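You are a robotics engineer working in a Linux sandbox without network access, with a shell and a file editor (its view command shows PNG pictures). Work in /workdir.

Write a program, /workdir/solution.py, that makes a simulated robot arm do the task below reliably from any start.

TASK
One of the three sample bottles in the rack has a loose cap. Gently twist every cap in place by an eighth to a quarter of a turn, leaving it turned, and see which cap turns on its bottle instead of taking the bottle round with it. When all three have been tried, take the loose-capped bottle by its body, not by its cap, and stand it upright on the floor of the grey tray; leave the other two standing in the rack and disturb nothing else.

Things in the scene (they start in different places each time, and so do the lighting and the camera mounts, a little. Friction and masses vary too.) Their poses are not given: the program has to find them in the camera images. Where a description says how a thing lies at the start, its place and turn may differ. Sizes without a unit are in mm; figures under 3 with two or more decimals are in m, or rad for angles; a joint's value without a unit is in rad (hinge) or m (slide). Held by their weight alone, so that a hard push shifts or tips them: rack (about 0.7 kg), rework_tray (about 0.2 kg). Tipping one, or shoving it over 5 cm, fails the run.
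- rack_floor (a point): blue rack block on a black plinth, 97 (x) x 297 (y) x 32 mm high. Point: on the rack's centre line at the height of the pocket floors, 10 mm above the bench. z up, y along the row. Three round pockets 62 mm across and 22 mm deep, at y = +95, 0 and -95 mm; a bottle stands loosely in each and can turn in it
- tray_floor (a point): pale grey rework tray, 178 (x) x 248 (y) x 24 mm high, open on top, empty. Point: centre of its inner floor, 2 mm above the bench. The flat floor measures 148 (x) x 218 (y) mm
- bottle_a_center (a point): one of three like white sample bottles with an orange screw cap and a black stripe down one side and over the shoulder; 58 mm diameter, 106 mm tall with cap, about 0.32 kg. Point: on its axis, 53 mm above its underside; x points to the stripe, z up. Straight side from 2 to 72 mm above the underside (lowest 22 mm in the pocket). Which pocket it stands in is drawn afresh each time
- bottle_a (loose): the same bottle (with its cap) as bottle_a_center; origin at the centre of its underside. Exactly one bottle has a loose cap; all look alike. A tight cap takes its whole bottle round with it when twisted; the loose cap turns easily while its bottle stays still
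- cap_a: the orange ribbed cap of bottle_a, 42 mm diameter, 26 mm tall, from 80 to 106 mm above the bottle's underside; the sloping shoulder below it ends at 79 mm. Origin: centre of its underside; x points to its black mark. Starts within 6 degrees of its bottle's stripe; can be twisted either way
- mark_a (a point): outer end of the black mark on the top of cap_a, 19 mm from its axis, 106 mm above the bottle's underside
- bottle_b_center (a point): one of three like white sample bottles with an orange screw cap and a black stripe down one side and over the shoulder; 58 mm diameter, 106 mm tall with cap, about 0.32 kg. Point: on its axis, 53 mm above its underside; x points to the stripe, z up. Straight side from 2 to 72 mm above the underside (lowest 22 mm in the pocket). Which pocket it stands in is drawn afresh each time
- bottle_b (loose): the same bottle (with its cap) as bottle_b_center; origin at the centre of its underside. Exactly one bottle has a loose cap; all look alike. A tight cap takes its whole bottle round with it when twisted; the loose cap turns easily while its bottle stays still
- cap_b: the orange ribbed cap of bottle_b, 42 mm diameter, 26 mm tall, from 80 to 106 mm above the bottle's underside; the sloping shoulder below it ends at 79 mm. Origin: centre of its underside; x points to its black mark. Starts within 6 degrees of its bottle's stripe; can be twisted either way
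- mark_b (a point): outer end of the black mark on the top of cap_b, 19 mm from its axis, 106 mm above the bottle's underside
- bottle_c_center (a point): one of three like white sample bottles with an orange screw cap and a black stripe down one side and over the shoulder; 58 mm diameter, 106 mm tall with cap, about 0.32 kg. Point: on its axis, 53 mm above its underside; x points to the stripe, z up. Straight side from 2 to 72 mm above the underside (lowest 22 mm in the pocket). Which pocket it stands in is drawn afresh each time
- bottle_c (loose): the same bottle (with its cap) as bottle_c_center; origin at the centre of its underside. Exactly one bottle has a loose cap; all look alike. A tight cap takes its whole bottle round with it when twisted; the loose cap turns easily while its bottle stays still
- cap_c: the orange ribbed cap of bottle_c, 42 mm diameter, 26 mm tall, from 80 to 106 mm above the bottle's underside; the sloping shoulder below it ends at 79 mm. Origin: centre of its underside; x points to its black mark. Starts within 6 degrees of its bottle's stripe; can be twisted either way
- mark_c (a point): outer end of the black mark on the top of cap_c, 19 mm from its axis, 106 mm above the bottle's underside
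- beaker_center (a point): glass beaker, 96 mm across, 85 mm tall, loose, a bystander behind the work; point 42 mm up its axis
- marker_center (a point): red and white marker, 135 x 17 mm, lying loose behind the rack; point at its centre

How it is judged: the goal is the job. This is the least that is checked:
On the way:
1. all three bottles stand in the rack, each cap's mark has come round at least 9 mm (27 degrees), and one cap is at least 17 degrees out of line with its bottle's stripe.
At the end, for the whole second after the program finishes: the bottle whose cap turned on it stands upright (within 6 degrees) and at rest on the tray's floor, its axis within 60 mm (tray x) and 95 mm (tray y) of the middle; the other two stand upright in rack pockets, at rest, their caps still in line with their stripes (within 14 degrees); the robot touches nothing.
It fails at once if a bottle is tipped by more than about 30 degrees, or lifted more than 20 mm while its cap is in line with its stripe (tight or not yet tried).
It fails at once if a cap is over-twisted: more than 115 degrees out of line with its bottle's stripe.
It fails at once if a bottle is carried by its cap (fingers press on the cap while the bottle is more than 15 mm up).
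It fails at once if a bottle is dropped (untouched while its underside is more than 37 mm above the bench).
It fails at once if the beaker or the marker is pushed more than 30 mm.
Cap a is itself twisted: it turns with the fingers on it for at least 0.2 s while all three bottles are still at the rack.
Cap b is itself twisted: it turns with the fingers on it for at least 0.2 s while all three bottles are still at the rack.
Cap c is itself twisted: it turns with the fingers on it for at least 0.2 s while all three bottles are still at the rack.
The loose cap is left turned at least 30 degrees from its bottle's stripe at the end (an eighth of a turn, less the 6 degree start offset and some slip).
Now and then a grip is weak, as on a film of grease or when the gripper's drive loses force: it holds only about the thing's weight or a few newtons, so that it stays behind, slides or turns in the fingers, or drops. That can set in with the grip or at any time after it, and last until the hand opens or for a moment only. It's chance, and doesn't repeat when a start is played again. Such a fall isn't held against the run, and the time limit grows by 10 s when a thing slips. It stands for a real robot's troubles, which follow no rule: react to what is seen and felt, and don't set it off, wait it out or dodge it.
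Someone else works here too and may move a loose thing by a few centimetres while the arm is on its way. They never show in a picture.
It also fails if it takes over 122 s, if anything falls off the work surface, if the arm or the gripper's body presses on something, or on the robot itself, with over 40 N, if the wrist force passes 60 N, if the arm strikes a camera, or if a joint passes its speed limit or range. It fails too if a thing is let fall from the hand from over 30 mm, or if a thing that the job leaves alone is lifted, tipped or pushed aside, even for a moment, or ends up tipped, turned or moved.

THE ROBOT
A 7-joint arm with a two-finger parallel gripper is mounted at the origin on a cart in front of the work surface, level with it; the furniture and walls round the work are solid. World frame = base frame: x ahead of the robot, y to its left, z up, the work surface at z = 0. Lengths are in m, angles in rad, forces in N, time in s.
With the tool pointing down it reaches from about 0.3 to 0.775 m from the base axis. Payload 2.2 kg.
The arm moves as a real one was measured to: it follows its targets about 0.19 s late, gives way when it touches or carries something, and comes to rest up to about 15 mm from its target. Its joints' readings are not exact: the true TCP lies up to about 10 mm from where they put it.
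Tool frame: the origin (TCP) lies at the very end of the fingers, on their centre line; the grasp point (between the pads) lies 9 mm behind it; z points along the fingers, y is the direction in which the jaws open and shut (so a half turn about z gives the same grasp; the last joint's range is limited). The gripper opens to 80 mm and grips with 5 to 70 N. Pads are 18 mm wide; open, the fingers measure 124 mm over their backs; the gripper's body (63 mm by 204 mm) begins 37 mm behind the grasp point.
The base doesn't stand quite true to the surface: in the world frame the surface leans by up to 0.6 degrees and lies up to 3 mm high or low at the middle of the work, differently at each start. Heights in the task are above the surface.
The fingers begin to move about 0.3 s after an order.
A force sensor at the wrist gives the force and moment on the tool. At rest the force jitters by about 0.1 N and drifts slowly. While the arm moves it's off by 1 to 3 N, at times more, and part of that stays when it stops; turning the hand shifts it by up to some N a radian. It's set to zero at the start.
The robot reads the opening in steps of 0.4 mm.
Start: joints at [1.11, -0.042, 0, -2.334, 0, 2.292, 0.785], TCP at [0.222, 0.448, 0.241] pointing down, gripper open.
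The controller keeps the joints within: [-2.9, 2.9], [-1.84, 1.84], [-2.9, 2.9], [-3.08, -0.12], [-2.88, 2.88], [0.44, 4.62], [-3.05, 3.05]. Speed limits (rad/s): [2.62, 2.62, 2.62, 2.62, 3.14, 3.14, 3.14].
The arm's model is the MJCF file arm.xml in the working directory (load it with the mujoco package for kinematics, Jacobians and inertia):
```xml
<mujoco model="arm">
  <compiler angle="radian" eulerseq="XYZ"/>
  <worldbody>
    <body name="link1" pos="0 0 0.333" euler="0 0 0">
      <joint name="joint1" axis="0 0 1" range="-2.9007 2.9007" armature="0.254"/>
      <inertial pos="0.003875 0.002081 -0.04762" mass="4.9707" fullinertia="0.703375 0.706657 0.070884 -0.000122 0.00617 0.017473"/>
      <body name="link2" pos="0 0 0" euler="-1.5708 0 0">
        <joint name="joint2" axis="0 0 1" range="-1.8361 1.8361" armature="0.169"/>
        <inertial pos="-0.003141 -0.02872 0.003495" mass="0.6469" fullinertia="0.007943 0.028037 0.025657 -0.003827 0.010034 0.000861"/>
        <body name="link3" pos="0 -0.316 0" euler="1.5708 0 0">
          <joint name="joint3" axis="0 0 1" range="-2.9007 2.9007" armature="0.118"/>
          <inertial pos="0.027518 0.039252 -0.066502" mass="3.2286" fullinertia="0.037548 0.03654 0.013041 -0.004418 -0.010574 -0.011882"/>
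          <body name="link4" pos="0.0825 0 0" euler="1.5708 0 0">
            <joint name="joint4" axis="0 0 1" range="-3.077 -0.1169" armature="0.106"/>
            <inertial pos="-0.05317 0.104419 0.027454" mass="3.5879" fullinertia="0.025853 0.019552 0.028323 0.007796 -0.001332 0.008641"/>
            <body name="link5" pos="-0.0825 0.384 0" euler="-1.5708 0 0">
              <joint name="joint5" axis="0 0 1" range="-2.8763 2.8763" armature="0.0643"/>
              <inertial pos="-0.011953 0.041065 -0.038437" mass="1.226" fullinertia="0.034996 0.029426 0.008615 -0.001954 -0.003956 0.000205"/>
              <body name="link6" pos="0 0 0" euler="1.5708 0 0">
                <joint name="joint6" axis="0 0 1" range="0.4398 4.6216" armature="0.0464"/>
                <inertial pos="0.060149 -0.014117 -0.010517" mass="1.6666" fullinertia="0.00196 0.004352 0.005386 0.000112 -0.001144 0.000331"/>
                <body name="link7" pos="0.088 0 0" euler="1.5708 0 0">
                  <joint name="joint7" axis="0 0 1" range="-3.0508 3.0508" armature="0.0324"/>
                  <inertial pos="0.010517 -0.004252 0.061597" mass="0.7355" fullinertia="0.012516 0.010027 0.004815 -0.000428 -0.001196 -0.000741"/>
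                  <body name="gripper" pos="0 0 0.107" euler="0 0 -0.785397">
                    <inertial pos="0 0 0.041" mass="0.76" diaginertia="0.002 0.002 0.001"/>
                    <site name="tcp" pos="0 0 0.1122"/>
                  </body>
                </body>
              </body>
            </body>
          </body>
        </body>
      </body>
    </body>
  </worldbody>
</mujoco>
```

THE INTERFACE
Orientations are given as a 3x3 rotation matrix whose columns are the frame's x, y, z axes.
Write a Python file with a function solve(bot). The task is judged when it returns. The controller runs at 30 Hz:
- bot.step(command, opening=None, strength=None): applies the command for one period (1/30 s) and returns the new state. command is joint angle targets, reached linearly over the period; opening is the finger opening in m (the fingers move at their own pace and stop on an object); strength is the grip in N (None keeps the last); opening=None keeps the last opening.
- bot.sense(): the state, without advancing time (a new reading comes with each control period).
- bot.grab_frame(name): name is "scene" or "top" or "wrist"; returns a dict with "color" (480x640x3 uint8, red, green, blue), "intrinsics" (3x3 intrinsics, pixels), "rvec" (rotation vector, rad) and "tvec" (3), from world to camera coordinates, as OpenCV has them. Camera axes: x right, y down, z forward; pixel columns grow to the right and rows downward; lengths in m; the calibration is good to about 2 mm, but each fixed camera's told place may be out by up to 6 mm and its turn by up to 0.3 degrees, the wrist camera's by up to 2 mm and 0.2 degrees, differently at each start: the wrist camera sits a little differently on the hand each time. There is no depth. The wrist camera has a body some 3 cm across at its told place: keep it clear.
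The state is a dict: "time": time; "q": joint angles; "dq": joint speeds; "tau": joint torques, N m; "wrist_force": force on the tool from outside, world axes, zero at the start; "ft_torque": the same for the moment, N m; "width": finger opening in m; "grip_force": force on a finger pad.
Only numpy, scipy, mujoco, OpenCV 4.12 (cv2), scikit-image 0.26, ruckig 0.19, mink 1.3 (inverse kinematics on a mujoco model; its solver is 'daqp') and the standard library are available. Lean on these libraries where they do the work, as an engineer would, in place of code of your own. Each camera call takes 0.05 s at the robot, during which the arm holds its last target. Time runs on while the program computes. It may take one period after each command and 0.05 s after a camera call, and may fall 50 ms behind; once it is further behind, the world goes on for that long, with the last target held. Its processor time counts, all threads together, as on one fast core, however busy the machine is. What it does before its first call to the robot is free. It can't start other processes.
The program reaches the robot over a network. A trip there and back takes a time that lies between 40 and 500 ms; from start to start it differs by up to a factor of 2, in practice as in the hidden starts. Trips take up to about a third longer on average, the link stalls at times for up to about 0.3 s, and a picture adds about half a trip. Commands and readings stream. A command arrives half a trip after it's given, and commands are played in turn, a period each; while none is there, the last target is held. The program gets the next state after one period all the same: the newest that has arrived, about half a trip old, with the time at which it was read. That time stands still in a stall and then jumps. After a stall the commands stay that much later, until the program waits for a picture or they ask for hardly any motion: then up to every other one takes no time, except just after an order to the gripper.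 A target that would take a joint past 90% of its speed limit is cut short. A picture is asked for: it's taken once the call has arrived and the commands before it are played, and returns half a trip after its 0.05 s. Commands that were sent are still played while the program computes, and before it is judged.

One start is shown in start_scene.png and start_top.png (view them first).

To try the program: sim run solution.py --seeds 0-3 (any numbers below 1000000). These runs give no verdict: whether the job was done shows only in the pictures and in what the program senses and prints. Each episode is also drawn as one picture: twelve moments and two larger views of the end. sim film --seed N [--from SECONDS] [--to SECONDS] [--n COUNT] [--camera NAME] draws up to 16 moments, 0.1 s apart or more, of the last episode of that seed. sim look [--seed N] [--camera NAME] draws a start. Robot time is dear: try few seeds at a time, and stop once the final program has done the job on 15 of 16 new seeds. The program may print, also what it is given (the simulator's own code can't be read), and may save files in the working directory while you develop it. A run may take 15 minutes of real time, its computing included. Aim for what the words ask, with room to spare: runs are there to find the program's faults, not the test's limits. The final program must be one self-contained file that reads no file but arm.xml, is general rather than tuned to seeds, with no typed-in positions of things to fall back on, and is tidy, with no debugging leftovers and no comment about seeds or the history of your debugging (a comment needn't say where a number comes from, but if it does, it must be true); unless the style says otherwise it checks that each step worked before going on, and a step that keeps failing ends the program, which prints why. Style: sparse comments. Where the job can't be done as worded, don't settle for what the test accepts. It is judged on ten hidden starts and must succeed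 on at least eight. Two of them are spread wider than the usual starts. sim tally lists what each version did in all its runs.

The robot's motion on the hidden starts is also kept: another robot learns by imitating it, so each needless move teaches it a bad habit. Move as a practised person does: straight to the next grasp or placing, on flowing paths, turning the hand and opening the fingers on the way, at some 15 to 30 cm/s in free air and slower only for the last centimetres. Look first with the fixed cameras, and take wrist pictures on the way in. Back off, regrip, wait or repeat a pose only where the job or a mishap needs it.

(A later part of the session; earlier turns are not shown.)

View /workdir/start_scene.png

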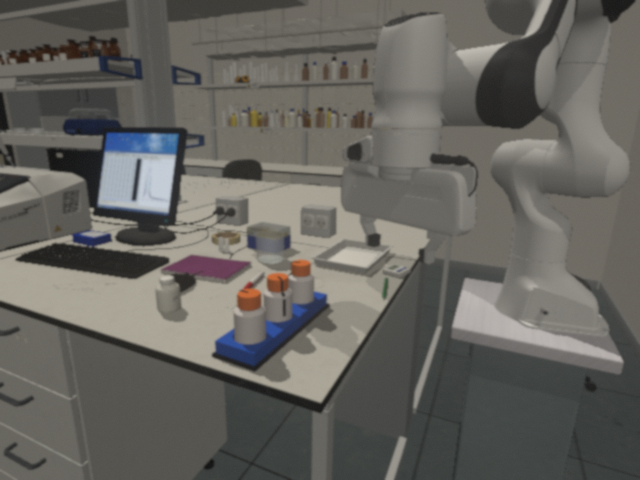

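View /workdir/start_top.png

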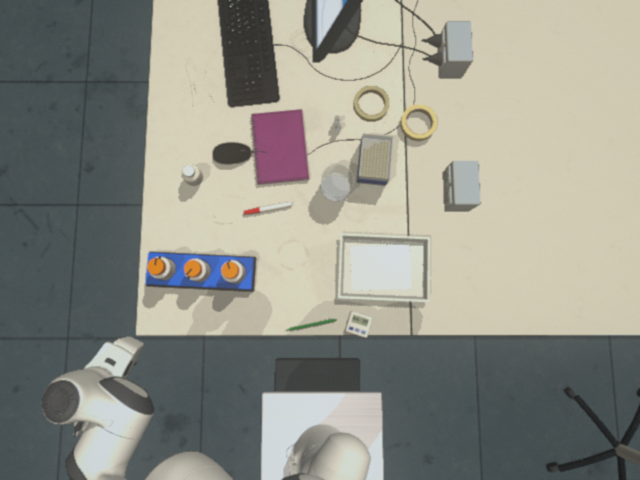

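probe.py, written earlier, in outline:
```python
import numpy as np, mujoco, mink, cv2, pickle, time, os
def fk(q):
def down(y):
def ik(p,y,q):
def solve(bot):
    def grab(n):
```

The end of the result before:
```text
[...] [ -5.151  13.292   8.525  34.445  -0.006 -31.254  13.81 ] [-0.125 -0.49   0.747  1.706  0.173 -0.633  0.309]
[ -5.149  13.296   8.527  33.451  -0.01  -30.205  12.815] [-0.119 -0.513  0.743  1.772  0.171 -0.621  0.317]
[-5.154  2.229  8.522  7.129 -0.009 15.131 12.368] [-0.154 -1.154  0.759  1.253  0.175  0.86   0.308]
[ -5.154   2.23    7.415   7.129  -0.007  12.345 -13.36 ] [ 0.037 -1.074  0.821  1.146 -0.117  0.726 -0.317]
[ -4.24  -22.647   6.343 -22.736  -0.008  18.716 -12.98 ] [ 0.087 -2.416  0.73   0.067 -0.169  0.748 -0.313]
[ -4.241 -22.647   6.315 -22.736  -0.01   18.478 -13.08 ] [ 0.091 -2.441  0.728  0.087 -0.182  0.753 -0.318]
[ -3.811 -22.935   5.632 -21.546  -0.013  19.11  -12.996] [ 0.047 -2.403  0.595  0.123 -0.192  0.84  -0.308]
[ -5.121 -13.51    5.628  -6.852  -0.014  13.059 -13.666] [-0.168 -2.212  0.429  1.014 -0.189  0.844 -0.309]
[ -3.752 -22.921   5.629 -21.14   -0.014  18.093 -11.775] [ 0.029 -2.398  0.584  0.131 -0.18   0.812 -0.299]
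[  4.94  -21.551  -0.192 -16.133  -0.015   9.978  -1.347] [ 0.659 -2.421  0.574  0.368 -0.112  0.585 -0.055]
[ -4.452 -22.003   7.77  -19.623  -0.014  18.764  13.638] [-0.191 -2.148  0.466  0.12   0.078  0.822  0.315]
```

```bash
cd /workdir; cat > an3.py <<'E'
import pickle,numpy as np,cv2,mujoco,sys
from scipy.signal import savgol_filter
np.set_printoptions(precision=3,suppress=True,linewidth=170)
M=mujoco.MjModel.from_xml_path('arm.xml');D=mujoco.MjData(M)
for fn in ['2484','2879']:
    L,F=pickle.load(open(f'd/probe_{fn}.pkl','rb'))
    t=np.array([s['time'] for _,s in L]);q=np.array([s['q'] for _,s in L]);v=np.array([s['dq'] for _,s in L]);tau=np.array([s['tau'] for _,s in L])
    a=savgol_filter(v,7,2,deriv=1,delta=1/30,axis=0);r=[]
    for k in range(len(L)):
        D.qpos[:]=q[k];D.qvel[:]=v[k];D.qacc[:]=a[k];mujoco.mj_inverse(M,D);r.append(tau[k]-D.qfrc_inverse)
    r=np.array(r)
    for j in range(7):
        o=[]
        for lo,hi in [(-1,-.3),(-.3,-.1),(-.1,-.03),(-.03,-.007),(.007,.03),(.03,.1),(.1,.3),(.3,1.5)]:
            m=(v[:,j]>lo)&(v[:,j]<hi);o.append(f'{np.median(r[m,j]):6.2f}±{r[m,j].std():.2f}' if m.sum()>2 else ' '*11)
        print(j+1,*o)
    c=np.array([c for c,_ in L])
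    for lag in range(4,14):
        o=[]
        for k in range(20,len(L)):
            D.qpos[:]=q[k];D.qvel[:]=0;mujoco.mj_forward(M,D);J=np.zeros((6,7));mujoco.mj_jacBody(M,D,J[:3],J[3:],8)
            K=np.diag([40,30,50,25,35,25,10])+J.T@np.diag([400]*3+[15]*3)@J
            B=np.diag([4,6,5,5,3,2,1])+J.T@np.diag([37]*3+[2]*3)@J
            o.append(K@(c[k-lag]-q[k])-B@v[k]+D.qfrc_bias-tau[k])
        print(lag,np.median(np.abs(o),0),np.std(o,0))
E
python an3.py
```

View /workdir/pics/w2879.png

```text
1  -0.98±0.10  -0.85±0.14  -0.83±0.13  -0.74±0.13   0.87±0.01                                    
2                          -2.19±0.01  -2.12±0.07  -0.11±0.10  -0.08±0.06  -0.04±0.06            
3                                      -1.06±0.04   0.78±0.12                                    
4                           0.27±0.07   0.25±0.09   1.72±0.06   1.83±0.05   1.82±0.03            
5                                                                                                
6                                                   0.80±0.06   0.84±0.05   0.89±0.02            
7  -0.33±0.04  -0.32±0.02  -0.32±0.02  -0.32±0.01   0.32±0.01   0.33±0.02   0.34±0.02   0.36±0.01
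4 [0.119 0.086 0.068 0.084 0.043 0.036 0.041] [4.882 0.837 3.563 0.66  0.83  0.144 1.811]
5 [0.116 0.085 0.067 0.082 0.043 0.035 0.041] [4.147 0.708 2.998 0.562 0.698 0.127 1.536]
6 [0.111 0.084 0.064 0.079 0.043 0.035 0.041] [3.406 0.577 2.427 0.462 0.564 0.11  1.256]
7 [0.107 0.083 0.06  0.078 0.043 0.035 0.04 ] [2.659 0.445 1.852 0.359 0.429 0.093 0.974]
8 [0.104 0.079 0.058 0.077 0.042 0.034 0.04 ] [1.909 0.312 1.275 0.256 0.293 0.077 0.69 ]
9 [0.101 0.075 0.056 0.076 0.041 0.033 0.04 ] [1.159 0.179 0.7   0.154 0.158 0.063 0.405]
10 [0.084 0.069 0.046 0.067 0.038 0.033 0.038] [0.434 0.06  0.176 0.071 0.04  0.05  0.132]
11 [0.083 0.078 0.053 0.073 0.041 0.031 0.038] [0.431 0.11  0.503 0.1   0.128 0.041 0.191]
12 [0.097 0.081 0.057 0.079 0.042 0.031 0.039] [1.156 0.241 1.074 0.197 0.263 0.04  0.471]
13 [0.102 0.084 0.058 0.084 0.042 0.032 0.04 ] [1.906 0.375 1.652 0.301 0.4   0.045 0.756]
1  -1.03±0.17  -0.98±0.14  -0.84±0.19  -0.73±0.23   0.71±0.01                                    
2              -2.55±0.11  -2.53±0.12  -2.51±0.07  -0.30±0.09  -0.28±0.06  -0.27±0.07  -0.30±0.04
3                                      -1.05±0.16   0.63±0.11                                    
4   0.05±0.02   0.06±0.04   0.06±0.06   0.12±0.07   1.71±0.11   1.77±0.02   1.74±0.02   1.79±0.03
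5                                                                                                
6              -0.63±0.01  -0.63±0.01  -0.63±0.01   0.82±0.05   0.82±0.05   0.76±0.06            
7  -0.35±0.04  -0.32±0.03  -0.32±0.01  -0.31±0.01   0.33±0.01   0.33±0.02   0.35±0.02   0.36±0.02
4 [0.259 0.119 0.121 0.133 0.048 0.032 0.038] [4.032 0.845 2.906 1.317 0.529 0.134 1.32 ]
5 [0.258 0.118 0.119 0.128 0.047 0.03  0.038] [3.195 0.672 2.259 1.043 0.41  0.109 1.041]
6 [0.257 0.116 0.117 0.123 0.047 0.03  0.038] [2.35  0.496 1.606 0.77  0.291 0.085 0.76 ]
7 [0.256 0.112 0.116 0.12  0.046 0.027 0.038] [1.499 0.319 0.949 0.5   0.171 0.063 0.477]
8 [0.251 0.106 0.104 0.108 0.044 0.027 0.037] [0.651 0.147 0.301 0.237 0.057 0.047 0.196]
9 [0.245 0.105 0.108 0.105 0.046 0.025 0.036] [0.28  0.088 0.408 0.106 0.082 0.042 0.111]
10 [0.252 0.115 0.113 0.114 0.048 0.03  0.037] [1.11  0.249 1.067 0.334 0.199 0.051 0.386]
11 [0.255 0.117 0.117 0.12  0.048 0.032 0.037] [1.974 0.43  1.736 0.594 0.32  0.068 0.67 ]
12 [0.257 0.118 0.118 0.121 0.049 0.033 0.038] [2.841 0.615 2.407 0.853 0.44  0.087 0.952]
13 [0.258 0.118 0.119 0.125 0.049 0.034 0.038] [3.708 0.801 3.078 1.109 0.559 0.108 1.233]
```

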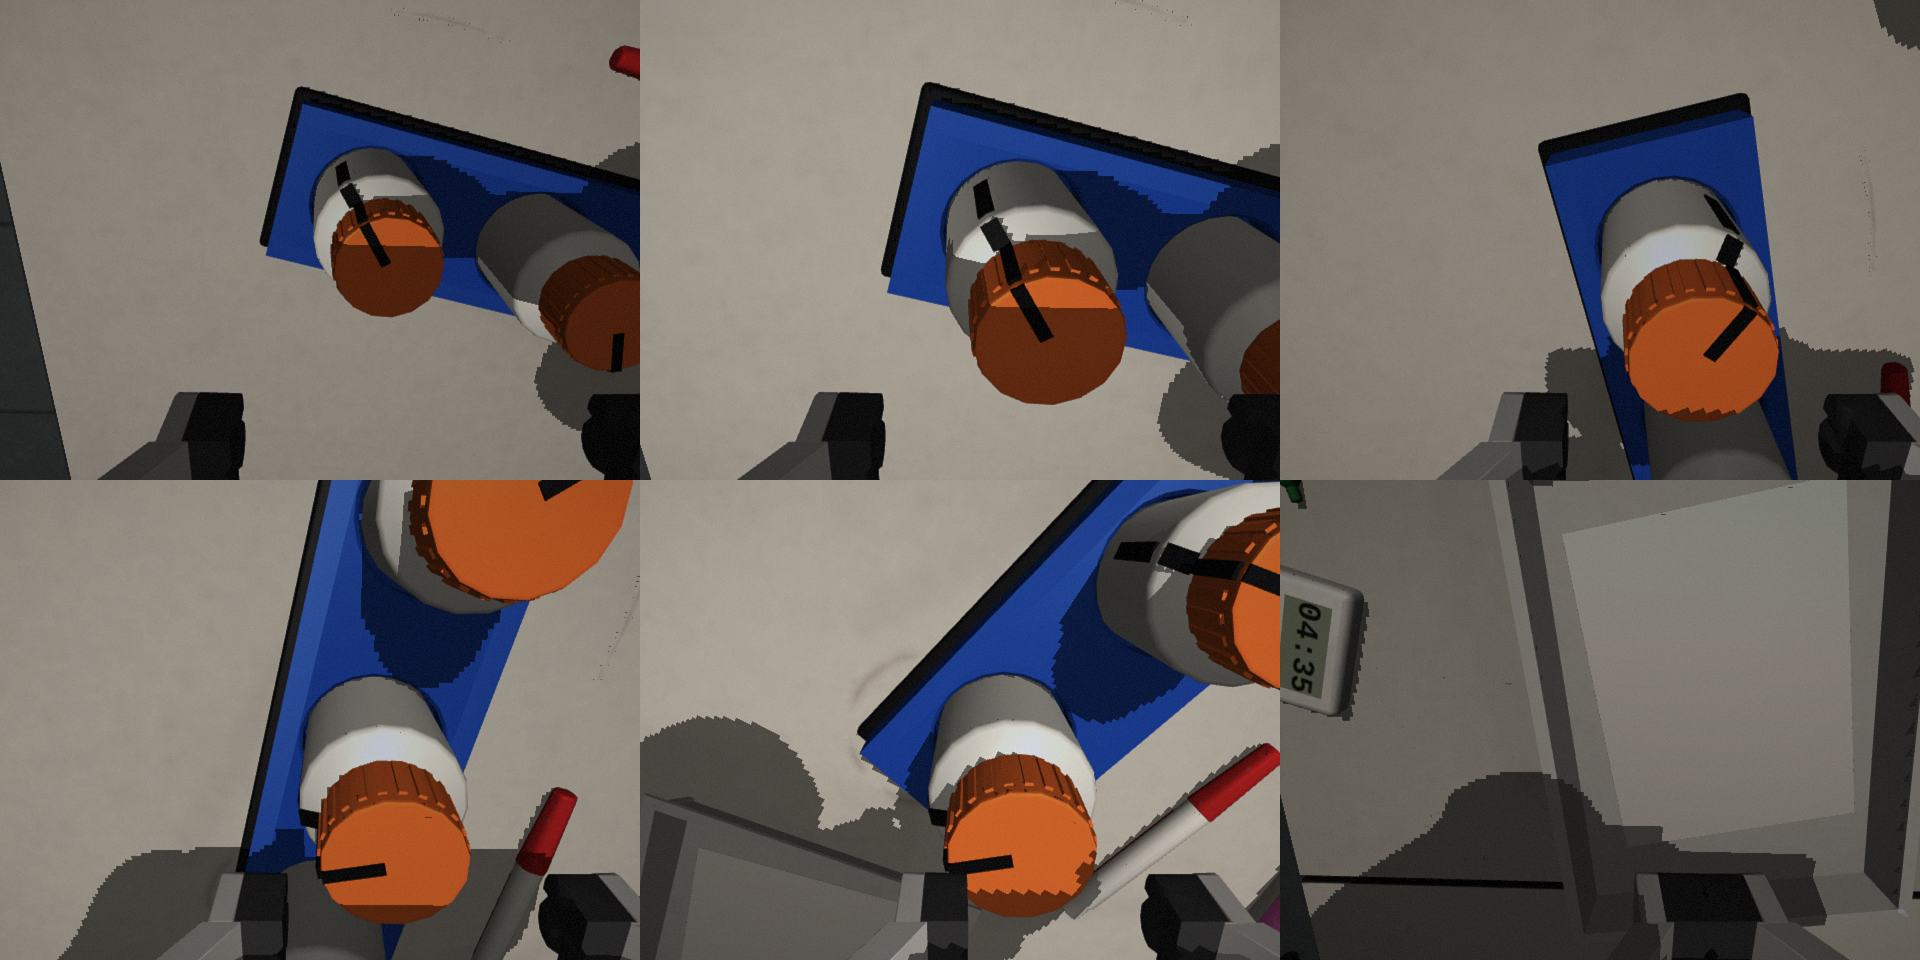

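```bash
cd /workdir; time (for s in $(seq 10 33); do p=$(sim look --seed $s --camera wrist | awk '{print $2}'); mv $p d/wr_$s.png; done); python -c "
import cv2,numpy as np
I=[cv2.imread(f'd/wr_{i}.png') for i in range(10,18)]
g=lambda a:(255*(a/255.)**.6).astype('u1')
T=[cv2.resize(g(np.hstack([i[375:480,140:260],i[375:480,560:640]])),None,fx=4,fy=4,interpolation=0) for i in I[:6]]
cv2.imwrite('pics/m.png',np.vstack([np.hstack(T[k:k+2]) for k in (0,2,4)]))"
cat > snap.py <<'E'
import pickle
def solve(bot):
    f=bot.grab_frame('top'); pickle.dump(f,open(f"d/top_{int(abs(f['tvec'][0])*1e6)}.pkl",'wb'))
E
sim run snap.py --seeds 10-21 | grep -v -e peaks -e drawn; ls d
```

View /workdir/pics/m.png

```text
seed 10: ran (1.73 s)
seed 11: ran (1.65 s)
seed 12: ran (1.87 s)
seed 13: ran (1.67 s)
seed 14: ran (1.66 s)
seed 15: ran (1.69 s)
seed 16: ran (1.62 s)
seed 17: ran (1.72 s)
seed 18: ran (1.82 s)
seed 19: ran (1.76 s)
seed 20: ran (1.76 s)
seed 21: ran (1.66 s)
12 run
probe_2484.pkl
probe_2879.pkl
top_16133.pkl
top_1638.pkl
top_17773.pkl
top_23535.pkl
top_32083.pkl
top_33099.pkl
top_36379.pkl
top_39689.pkl
top_40457.pkl
top_40669.pkl
top_813.pkl
top_8861.pkl
wr_10.png
wr_11.png
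wr_12.png
wr_13.png
wr_14.png
wr_15.png
wr_16.png
wr_17.png
wr_18.png
wr_19.png
wr_20.png
wr_21.png
wr_22.png
wr_23.png
wr_24.png
wr_25.png
wr_26.png
wr_27.png
wr_28.png
wr_29.png
wr_30.png
wr_31.png
wr_32.png
wr_33.png

real	0m49.081s
user	0m0.703s
sys	0m0.220s
```

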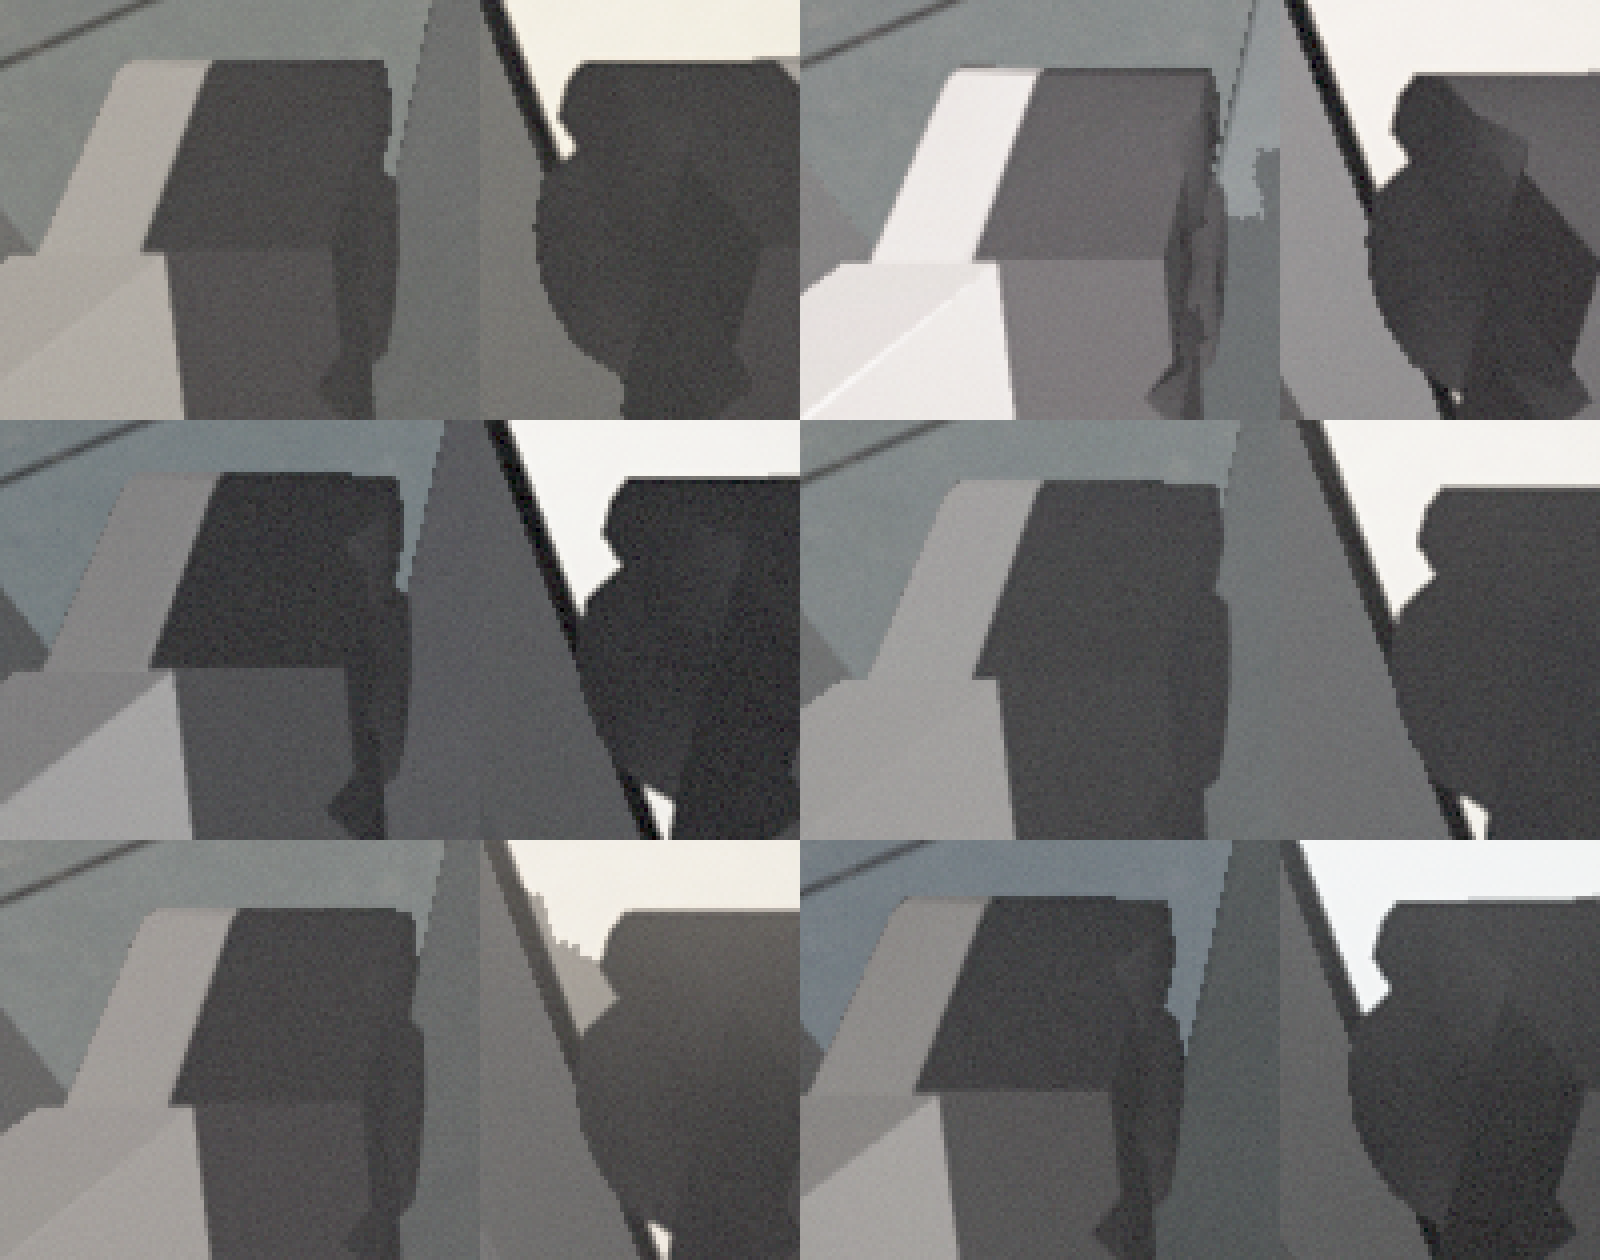

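```bash
cd /workdir; cat > an4.py <<'E'
import cv2,numpy as np,pickle,glob
np.set_printoptions(precision=2,suppress=True,linewidth=170)
def pk(p,o):
    k=np.argmax(p[1:-1])+1;w=np.maximum(p[k-1:k+2],0);return o+k+.5+(w[2]-w[0])/w.sum()
A=[]
for s in range(10,34):
    g=np.log(cv2.imread(f'd/wr_{s}.png').astype(float).mean(2)+5)
    vl=pk(-np.diff(g[375:410,205:225].mean(1)),375);vr=pk(-np.diff(g[375:410,603:625].mean(1)),375)
    r=int(vl);ul=pk(np.diff(g[r+36:r+50,225:255].mean(0)),225);r=int(vr);ur=pk(-np.diff(g[r+38:r+48,560:596].mean(0)),560)
    A.append([vl,vr,ul,ur,ur-ul,(ur+ul)/2])
A=np.array(A);print(A,A.mean(0),A.std(0))
T=[]
for fn in sorted(glob.glob('d/top_*')):
    f=pickle.load(open(fn,'rb'));R=cv2.Rodrigues(np.array(f['rvec']))[0]
    P=f['intrinsics']@np.c_[R,f['tvec']];H=P@np.array([[0,-.002,.85],[-.002,0,.5],[0,0,0],[0,0,1]])
    T.append(cv2.warpPerspective(f['color'][...,::-1],H,(475,300),flags=cv2.WARP_INVERSE_MAP|1))
cv2.imwrite('pics/m.png',np.vstack([np.hstack(T[k:k+4]) for k in (0,4,8)]))
E
python an4.py
```

View /workdir/pics/m.png

```text
[[389.57 389.94 239.14 573.44 334.3  406.29]
 [391.44 393.01 246.29 581.52 335.23 413.9 ]
 [387.63 389.08 242.29 582.03 339.75 412.16]
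 [389.55 391.42 246.9  585.54 338.65 416.22]
 [391.59 392.26 245.67 582.56 336.89 414.12]
 [388.77 389.73 235.39 576.65 341.26 406.02]
 [393.57 395.12 241.56 581.61 340.04 411.59]
 [385.6  387.8  240.85 582.27 341.42 411.56]
 [394.8  396.78 244.15 584.1  339.94 414.12]
 [389.57 391.07 239.29 576.69 337.4  407.99]
 [388.58 389.4  243.57 581.71 338.14 412.64]
 [385.87 387.54 243.07 582.45 339.38 412.76]
 [388.62 389.48 244.95 580.66 335.71 412.81]
 [392.42 394.21 243.03 584.53 341.49 413.78]
 [379.92 380.45 237.29 574.61 337.32 405.95]
 [391.44 391.48 238.84 575.84 337.   407.34]
 [394.63 395.88 241.87 579.71 337.84 410.79]
 [385.28 386.82 248.66 583.41 334.75 416.03]
 [382.64 383.83 239.87 576.54 336.66 408.21]
 [394.52 394.12 244.04 583.47 339.43 413.75]
 [389.83 390.67 244.67 578.85 334.18 411.76]
 [383.47 386.1  248.84 583.45 334.61 416.14]
 [388.68 390.58 242.16 580.59 338.44 411.37]
 [379.56 381.16 243.73 579.56 335.83 411.65]] [388.65 389.91 242.76 580.49 337.74 411.62] [4.21 4.12 3.31 3.25 2.25 3.08]
```

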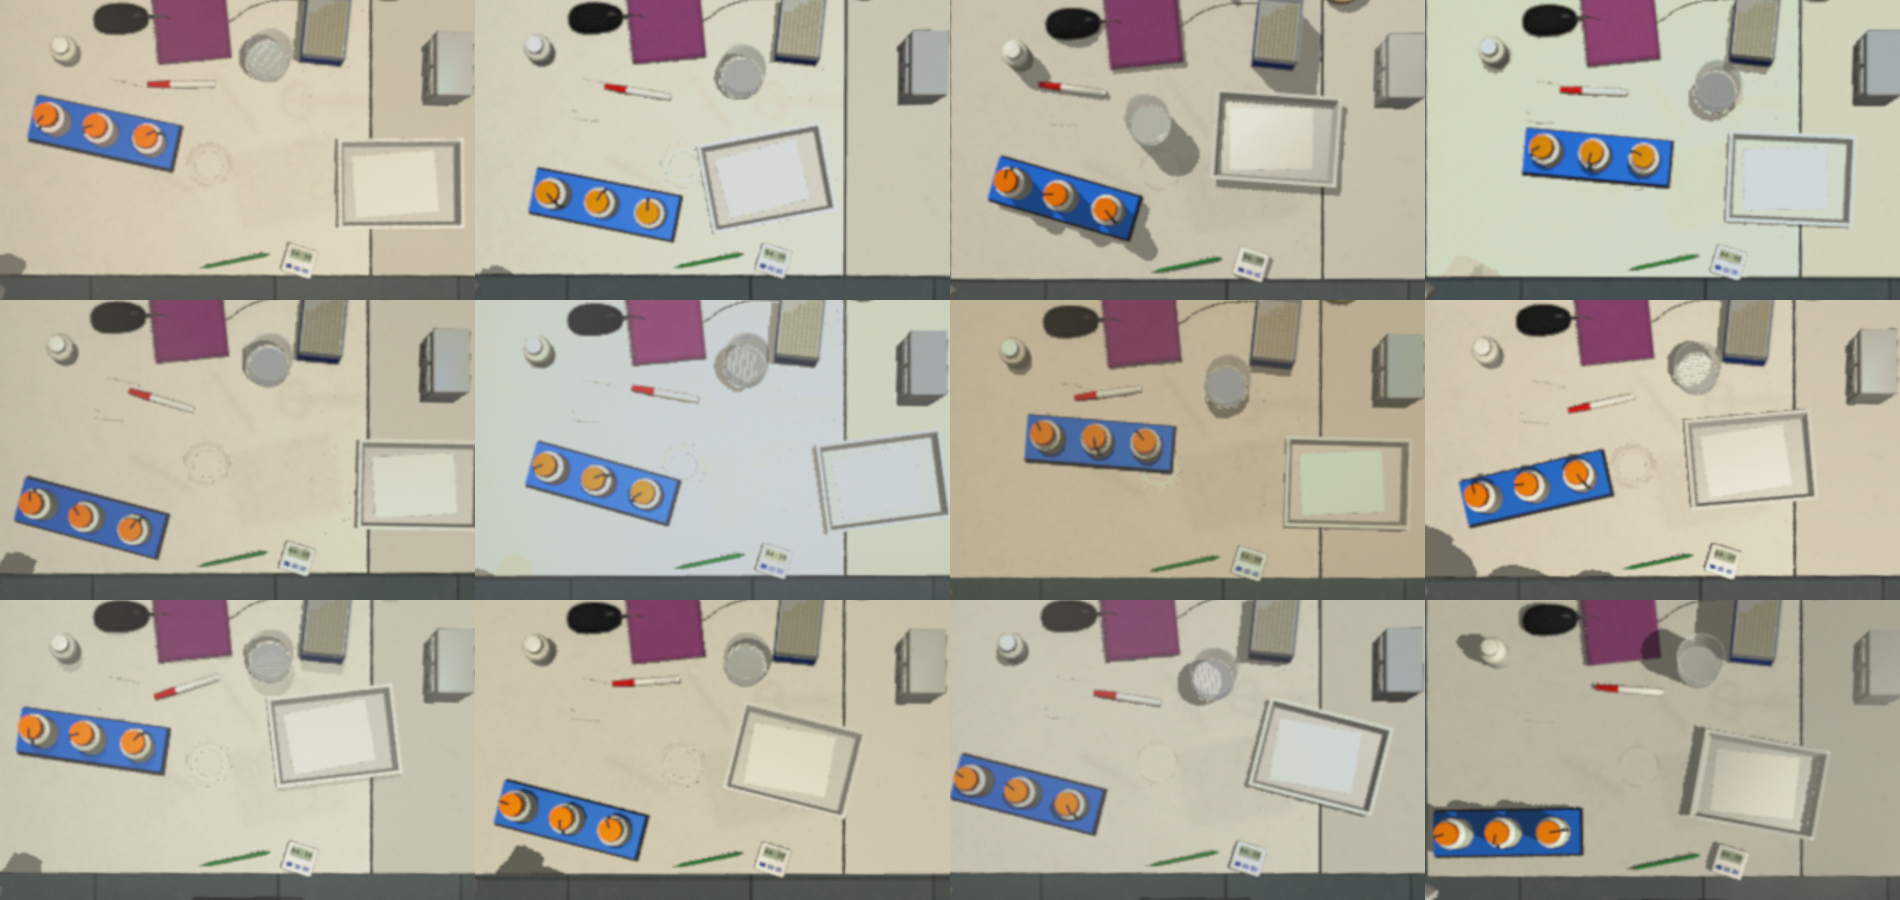

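```bash
cd /workdir; cat > solution.py <<'E'
"""Twist three bottle caps, see which one is loose, and stand that bottle in the tray."""
from collections import deque
from itertools import permutations

import cv2
import mink
import mujoco
import numpy as np
from scipy.ndimage import gaussian_filter1d, map_coordinates
from scipy.optimize import least_squares
from scipy.spatial import ConvexHull

DT = 1 / 30
UP = np.array([0.0, 0.0, 1.0])

# Bottle heights are measured from its underside.
HEIGHT, CAP_BASE, CAP_RADIUS, BODY_RADIUS = 0.106, 0.080, 0.021, 0.029
STRIPE_POINTS = np.array([(0.0275, 0.0735), (0.026, 0.075), (0.0245, 0.0765),
                          (0.029, 0.064), (0.029, 0.058), (0.029, 0.052)])  # radius, height
PITCH, POCKET_FLOOR = 0.095, 0.010
TRAY_RIM = (0.089, 0.124, 0.024)  # half sizes, height
TRAY_FLOOR = (0.074, 0.109, 0.002)

# Fingertip heights relative to the top of the cap. The palm is 46 mm above the tips.
LOOK, CLEAR, CAP_GRASP, BODY_GRASP = 0.050, 0.014, -0.018, -0.042
WIDE, CAP_OPEN, CAP_SHUT = 0.080, 0.066, 0.034
BODY_SHUT = 0.050  # wider than a cap, so a slipping bottle is never caught by its cap
CAP_FORCE, BODY_FORCE = 12, 45
TWIST, LEAST_TWIST = np.radians(66), np.radians(47)
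GRASP_YAW = np.radians(70)  # from the rack's x axis; keeps the fingers off the neighbours
FAST, SLOW, CREEP, TURN_RATE, TWIST_RATE = 0.28, 0.10, 0.02, 1.6, 1.1
TRIES = 3

# The arm as a joint spring plus a spring at the flange, with friction, fitted to logged motion.
JOINT_STIFFNESS = np.diag([40, 30, 50, 25, 35, 25, 10])
JOINT_DAMPING = np.diag([4, 6, 5, 5, 3, 2, 1])
FLANGE_STIFFNESS = np.diag([400] * 3 + [15] * 3)
FLANGE_DAMPING = np.diag([37] * 3 + [2] * 3)
FRICTION = np.array([0.78, 1.03, 0.85, 0.78, 0.0, 0.71, 0.31])
SAG_FORCE = 2.1


class Failure(Exception):
    pass


def wrap(angle):
    return (angle + np.pi) % (2 * np.pi) - np.pi


def heading(angle):
    return np.stack([np.cos(angle), np.sin(angle), np.zeros_like(angle)], axis=-1)


def gap(a, b):
    return np.linalg.norm((a - b)[:2])


class Arm:
    """Moves the downward-pointing tool along smoothed paths of (x, y, z, yaw)."""

    BLEND = np.hanning(14)[1:-1] / np.hanning(14).sum()

    def __init__(self, bot):
        self.model = mujoco.MjModel.from_xml_path("arm.xml")
        self.data = mujoco.MjData(self.model)
        self.config = mink.Configuration(self.model)
        self.tool_task = mink.FrameTask("tcp", "site", position_cost=1, orientation_cost=1)
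        self.elbow_task = mink.PostureTask(self.model, cost=[0, 0, 0.1, 0, 0, 0, 0])
        self.elbow_task.set_target(np.zeros(7))
        self.bot = bot
        self.state = bot.sense()
        position, rotation = self.tool()
        self.goal = np.r_[position, np.arctan2(rotation[1, 0], rotation[0, 0])]
        self.recent = deque([self.goal] * len(self.BLEND), maxlen=len(self.BLEND))
        self.config.update(np.array(self.state["q"]))
        self.q = self.joints_for(self.goal)
        self.dq = np.zeros(7)
        self.sliding = np.zeros(7)
        self.opening = self.strength = None

    def tool(self):
        self.data.qpos[:] = self.state["q"]
        mujoco.mj_kinematics(self.model, self.data)
        site = self.data.site("tcp")
        return site.xpos.copy(), site.xmat.reshape(3, 3).copy()

    def joints_for(self, pose):
        rotation = mink.SO3.from_z_radians(pose[3]) @ mink.SO3.from_x_radians(np.pi)
        self.tool_task.set_target(mink.SE3.from_rotation_and_translation(rotation, pose[:3]))
        for _ in range(2):
            step = mink.solve_ik(self.config, [self.tool_task, self.elbow_task], 1, "daqp", 1e-8)
            self.config.integrate_inplace(step, 1)
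        return self.config.q.copy()

    def tick(self):
        """One period towards the goal, with the target offset to cancel lag, friction and sag."""
        self.recent.append(self.goal)
        q = self.joints_for(self.BLEND @ np.array(self.recent))
        dq = (q - self.q) / DT
        self.sliding = np.clip(self.sliding + np.clip((q - self.q) / 4e-4, -0.5, 0.5), -1, 1)
        data, jac, inertial = self.data, np.zeros((6, 7)), np.zeros(7)
        data.qpos[:] = q
        mujoco.mj_forward(self.model, data)
        mujoco.mj_jacBody(self.model, data, jac[:3], jac[3:], self.model.body("gripper").id)
        mujoco.mj_mulM(self.model, data, inertial, (dq - self.dq) / DT)
        torque = (inertial + (JOINT_DAMPING + jac.T @ FLANGE_DAMPING @ jac) @ dq
                  + FRICTION * self.sliding + SAG_FORCE * jac[2])
        offset = np.linalg.solve(JOINT_STIFFNESS + jac.T @ FLANGE_STIFFNESS @ jac, torque)
        self.q, self.dq = q, dq
        self.state = self.bot.step(q + offset, self.opening, self.strength)
        self.opening = self.strength = None

    def move(self, legs, yaw=None, turn_rate=TURN_RATE, stop=None):
        """Run through (point, speed) legs, turning on the first; False if stop() cut it short.

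        The move is still being blended out on return: follow it with another, or with settle().
        """
        poses, times = [self.goal], [0.0]
        for point, speed in legs:
            poses.append(np.r_[point, self.goal[3] if yaw is None else yaw])
            change = poses[-1] - poses[-2]
            times.append(times[-1] + max(np.linalg.norm(change[:3]) / speed,
                                         abs(change[3]) / turn_rate, 1e-6))
        columns = np.transpose(poses)
        for t in np.linspace(0, times[-1], int(np.ceil(times[-1] / DT)) + 1)[1:]:
            if stop and stop():
                return False
            self.goal = np.array([np.interp(t, times, column) for column in columns])
            self.tick()
        return True

    def settle(self):
        while np.ptp(self.recent, axis=0).max() > 1e-9:
            self.tick()

    def wait(self, done, timeout):
        for _ in range(round(timeout / DT)):
            if done():
                return True
            self.tick()
        return done()

    def fingers(self, opening, strength=None):
        self.opening, self.strength = opening, strength

    def holds(self, radius):
        return abs(self.state["width"] - 2 * radius) < 0.003

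    def grip(self, radius, opening, strength):
        """Close on a round thing; True if the fingers stop at its diameter."""
        widths = deque(maxlen=2)

        def closed():
            widths.append(self.state["width"])
            pressing = self.state["grip_force"] > 0.6 * strength and np.ptp(widths) < 5e-4
            return pressing or widths[-1] < opening + 0.002

        self.fingers(opening, strength)
        self.wait(closed, 2.0)
        self.settle()
        return self.holds(radius)

    def release(self, opening):
        free = min(self.state["width"] + 0.003, opening - 0.002)
        self.fingers(opening)
        self.tick()
        if not self.wait(lambda: self.state["width"] > free, 3.0):
            raise Failure("the fingers do not open")

    def picture(self, camera):
        self.settle()
        view = View(self.bot.grab_frame(camera))
        self.state = self.bot.sense()
        if camera == "wrist":
            view.hide_fingers(*self.tool(), self.state["width"])
        return view


class View:
    """A calibrated picture."""

    def __init__(self, frame):
        self.rgb = frame["color"].astype(np.float32)
        rotation = cv2.Rodrigues(np.array(frame["rvec"], float))[0]
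        self.matrix = np.array(frame["intrinsics"]) @ np.c_[rotation, np.ravel(frame["tvec"])]
        self.eye = -rotation.T @ np.ravel(frame["tvec"])
        red, green, blue = cv2.split(self.rgb)
        self.orange = ((red - blue > 0.38 * (red + blue)) & (red - blue > 30)
                       & (green > 0.27 * red) & (green < 0.85 * red)).astype(np.uint8)
        self.usable = np.zeros_like(self.orange)
        self.usable[3:-3, 3:-3] = 1

    def project(self, points):
        pixels = points @ self.matrix[:, :3].T + self.matrix[:, 3]
        return pixels[..., :2] / pixels[..., 2:]

    def rays(self, pixels):
        """Horizontal run of each pixel's ray per unit of height."""
        rays = np.c_[pixels, np.ones(len(pixels))] @ np.linalg.inv(self.matrix[:, :3]).T
        return rays / rays[:, 2:]

    def on_plane(self, pixel, z):
        return self.eye + self.rays([pixel])[0] * (z - self.eye[2])

    def sample(self, image, points):
        return map_coordinates(image, np.moveaxis(self.project(points), -1, 0)[::-1], order=0)

    def hide_fingers(self, position, rotation, width):
        for side in (-1, 1):
            corners = [(x, side * (width / 2 + y), z) for x in (-0.010, 0.010)
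                       for y, z in ((-0.004, 0.002), (0.018, 0.002), (-0.004, -0.04), (0.04, -0.04))]
            pixels = self.project(position + np.array(corners) @ rotation.T)
            cv2.fillConvexPoly(self.usable, cv2.convexHull(pixels.astype(np.int32)), 0)

    def cap_offsets(self, rays, top):
        """For each ray, its nearest horizontal offset from the axis while level with the cap."""
        start = (self.eye + rays * (top[2] - self.eye[2]) - top)[..., :2]
        run = -rays[..., :2] * (HEIGHT - CAP_BASE)
        along = -(start * run).sum(-1) / np.maximum((run * run).sum(-1), 1e-12)
        return start + run * np.clip(along, 0, 1)[..., None]


def find_row(view):
    """Tops of the three caps in an overhead view, from the robot's left to its right."""
    mask = cv2.morphologyEx(view.orange, cv2.MORPH_CLOSE, np.ones((3, 3)))
    _, _, stats, centres = cv2.connectedComponentsWithStats(mask)
    z = POCKET_FLOOR + HEIGHT
    expected = np.pi * np.sum((view.project(z * UP + [CAP_RADIUS, 0, 0]) - view.project(z * UP)) ** 2)
    caps = [view.on_plane(centre, z) for centre, area in zip(centres[1:], stats[1:, 4])
            if 0.3 < area / expected < 2]

    def misfit(row):
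        return abs(gap(row[0], row[2]) - 2 * PITCH) + gap(row[1], (row[0] + row[2]) / 2)

    rows = [row for row in permutations(caps, 3) if row[0][1] > row[2][1] and misfit(row) < 0.025]
    return min(rows, key=misfit, default=None)


def find_caps(view, z):
    """Top centres of the upright caps in a wrist view, fitted to their outlines."""
    caps = []
    for contour in cv2.findContours(view.orange, cv2.RETR_EXTERNAL, cv2.CHAIN_APPROX_NONE)[0]:
        if cv2.contourArea(contour) < 2000:
            continue
        hull = cv2.polylines(np.zeros_like(view.orange), [cv2.convexHull(contour)], True, 1, 5)
        pixels = contour[:, 0]
        pixels = pixels[(hull & view.usable)[pixels[:, 1], pixels[:, 0]] > 0]
        if len(pixels) < 100:
            continue
        rays = view.rays(pixels)
        fit = least_squares(
            lambda top: np.linalg.norm(view.cap_offsets(rays, top), axis=1) - CAP_RADIUS,
            view.on_plane(pixels.mean(0), z), loss="soft_l1", f_scale=3e-4, x_scale=1e-3, max_nfev=30)
        offsets = view.cap_offsets(rays[abs(fit.fun) < 8e-4], fit.x)
        sectors = np.unique(np.degrees(np.arctan2(offsets[:, 1], offsets[:, 0])) // 15)
        if len(sectors) >= 16 and len(offsets) > 0.85 * len(rays):
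            caps.append(fit.x)
    return caps


ANGLES = np.radians(np.arange(0, 360, 2))


def find_mark(view, top):
    points = top + np.linspace(0.006, 0.017, 12)[:, None, None] * heading(ANGLES)
    black = view.sample(view.usable & (1 - view.orange), points).mean(0)
    black = gaussian_filter1d(black, 3, mode="wrap")
    return ANGLES[black.argmax()] if black.max() > 0.45 else None


def scan_body(view, top):
    """For each of ANGLES, whether the bottle shows black there and whether it shows white."""
    radius, height = STRIPE_POINTS.T[..., None, None]
    points = top + radius * heading(ANGLES) + (height - HEIGHT) * UP
    sight = view.eye - points
    normals = np.where(radius < BODY_RADIUS, 0.7 * (heading(ANGLES) + UP), heading(ANGLES))
    facing = (sight * normals).sum(-1) > 0.25 * np.linalg.norm(sight, axis=-1)
    past_cap = np.linalg.norm(view.cap_offsets(sight / sight[..., 2:], top), axis=-1) > CAP_RADIUS + 0.0012
    colour = np.array([view.sample(view.rgb[..., c], points) for c in range(3)])
    value = colour.max(0)
    neutral = np.ptp(colour, axis=0) < 0.35 * value + 8
    seen = facing & past_cap & neutral & (view.sample(view.usable, points) > 0)
    if seen.sum() < 30:
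        return np.zeros((2, len(ANGLES)), bool)
    mark = view.sample(view.rgb.max(-1), top + 0.010 * heading(ANGLES))
    dark = value < 1.7 * np.percentile(mark, 3)
    black, white = (seen & dark).sum(0), (seen & ~dark).sum(0)
    return black > white, (white > 0) & (black == 0)


def find_tray(view, centre, reach, yaws, bench, cell):
    """Best match of the rim's and floor's outlines within reach of centre: (point, yaw, score)."""
    shade = cv2.GaussianBlur(np.log(view.rgb.mean(-1) + 10), (0, 0), 0.8)
    span = int(reach / cell)
    half = span + int(TRAY_RIM[1] / cell) + 3
    size, window = (2 * half + 1,) * 2, slice(half - span, half + span + 1)
    best = (None, None, 0.0)
    for yaw in yaws:
        axes = cell * np.c_[heading(yaw), heading(yaw + np.pi / 2)]
        sides = np.zeros((4, 2 * span + 1, 2 * span + 1))
        for *halves, z in (TRAY_RIM, TRAY_FLOOR):
            corner = np.r_[centre[:2], bench + z] - axes @ [half, half]
            warp = view.matrix @ np.vstack([np.c_[axes, corner], [0, 0, 1]])
            flat, usable = (cv2.warpPerspective(image, warp, size, flags=cv2.WARP_INVERSE_MAP | cv2.INTER_LINEAR,
                                                borderMode=border)
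                            for image, border in ((shade, cv2.BORDER_REPLICATE), (view.usable, cv2.BORDER_CONSTANT)))
            slopes = [abs(cv2.Sobel(flat, cv2.CV_32F, 1 - k, k)) / 8 for k in (0, 1)]
            for k in (0, 1):
                edge = np.clip((slopes[k] - 2 * slopes[1 - k]) / 0.03, 0, 1) * usable
                length = 2 * int(halves[1 - k] / cell) + 1
                edge = cv2.blur(edge, (length, 1) if k else (1, length))
                for j, sign in enumerate((-1, 1)):
                    sides[2 * k + j] += np.roll(edge, sign * round(halves[k] / cell), 1 - k)[window, window] / 2
        score = np.sqrt(np.maximum(sides, 0)).mean(0) ** 2
        row, column = np.unravel_index(score.argmax(), score.shape)
        if score.max() > best[2]:
            best = (np.r_[centre[:2], bench + TRAY_FLOOR[2]] + axes @ [column - span, row - span], yaw, score.max())
    return best
E
cat > an5.py <<'E'
import pickle,glob,time
from solution import *
from probe import fk
np.set_printoptions(precision=1,suppress=True,linewidth=170)
cv2.setNumThreads(1)
T=[]
for fn in sorted(glob.glob('d/top_*')):
    f=pickle.load(open(fn,'rb'));v=View(f);row=find_row(v);t=time.time()
    p,y,s=find_tray(v,np.array([.5,0,0]),.45,np.radians(np.arange(-90,90,4)),0,.005)
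    print(np.array(row)[:,:2].ravel()*1e3,p*1e3,np.degrees(y),s,time.time()-t)
    im=f['color'][...,::-1].copy();im[v.orange>0]=(255,0,255)
    c=[p+.022*UP+a*.089*heading(y)+b*.124*heading(y+np.pi/2) for a,b in((1,1),(1,-1),(-1,-1),(-1,1))]
    cv2.polylines(im,[v.project(np.array(c)).round().astype('i4')],True,(0,0,255));T.append(im[60:340,110:560])
cv2.imwrite('pics/m.png',np.vstack([np.hstack(T[k:k+4]) for k in (0,4,8)]))
for fn in ['2484','2879']:
    L,F=pickle.load(open(f'd/probe_{fn}.pkl','rb'))
    for n,f,s,k in F:
        if n!='wrist':continue
        t=time.time();v=View(f);v.hide_fingers(*fk(s['q']),s['width'])
        for c in find_caps(v,.116):
            m=find_mark(v,c);b,w=scan_body(v,c)
            print(k,c*1e3,round(v.eye[2]-c[2],3),m and round(np.degrees(m)),round(time.time()-t,3));print('    ',''.join('#' if x else '-' if y else ' ' for x,y in zip(b,w)))
E
python an5.py
```

View /workdir/pics/m.png

```text
[601.9 377.4 582.2 286.5 562.5 194. ] [ 475.5 -301.     2. ] 2.0 0.7894458952500119 0.13036656379699707
[457.5 328.8 440.2 237.8 420.2 144.6] [493.3 -77.3   2. ] 10.0 0.7922312541741613 0.13107681274414062
[478.2 358.1 453.6 267.2 426.5 176.8] [ 558.9 -157.     2. ] -6.000000000000001 0.906178445866185 0.12353324890136719
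[541.3 247.5 531.7 155.4 523.8  61.3] [ 487.3 -219.7    2. ] -2.0 0.8944551959672173 0.13054728507995605
[438.1 403.7 413.8 312.6 389.5 221.2] [ 483.1 -339.6    2. ] -2.0 0.8149571678057744 0.129180908203125
[508.3 330.9 482.7 241.7 457.7 150.3] [ 486.6 -303.1    2. ] 6.000000000000001 0.7993444477333176 0.12492084503173828
[567.6 291.5 561.  196.2 551.9 104.3] [ 480.1 -284.5    2. ] -2.0 0.8237149442653883 0.12777018547058105
[451.7 366.7 472.  275.4 493.3 183.9] [ 535.  -142.1    2. ] 6.000000000000001 0.8687387852693145 0.12212920188903809
[580.4 404.1 568.  310.3 552.5 215.5] [ 567.  -158.9    2. ] 6.000000000000001 0.852848970105404 0.11538887023925781
[433.5 393.2 409.1 302.  387.  211.8] [ 524.3 -129.7    2. ] -14.0 0.7370813906233261 0.12145471572875977
[485.4 432.6 462.7 339.9 439.9 247.4] [ 530.5 -229.2    2. ] -14.0 0.935896065007319 0.12190365791320801
[383.7 424.3 385.7 331.7 386.5 236.5] [ 482.1 -159.3    2. ] -10.0 0.801105198441959 0.1229848861694336
90 [475.4 239.1 115.3] 0.174 338 0.026
     ------------------------------------------- -------- --####-# ####--                                                                       -----------------------------#######-----
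276 [472.8 237.9 117. ] 0.114 338 0.025
     ------------------------------------------------                                                                                    ------------------------------------#######-----
336 [472.8 236.7 116.4] 0.115 340 0.012
                                                                                                                                                                                         
396 [525.   50.  115.9] 0.117 24 0.023
                ####### -----------------------------------------------------------------------------------------------                                                                  
396 [498.8 142.7 116. ] 0.117 4 0.037
                                                                                       -----------------------------------------------------------------------                           
90 [597.2 280.2 116.2] 0.174 32 0.022
     --------------   -#-----------------------------------------------                                                                      --------------------------------------------
```

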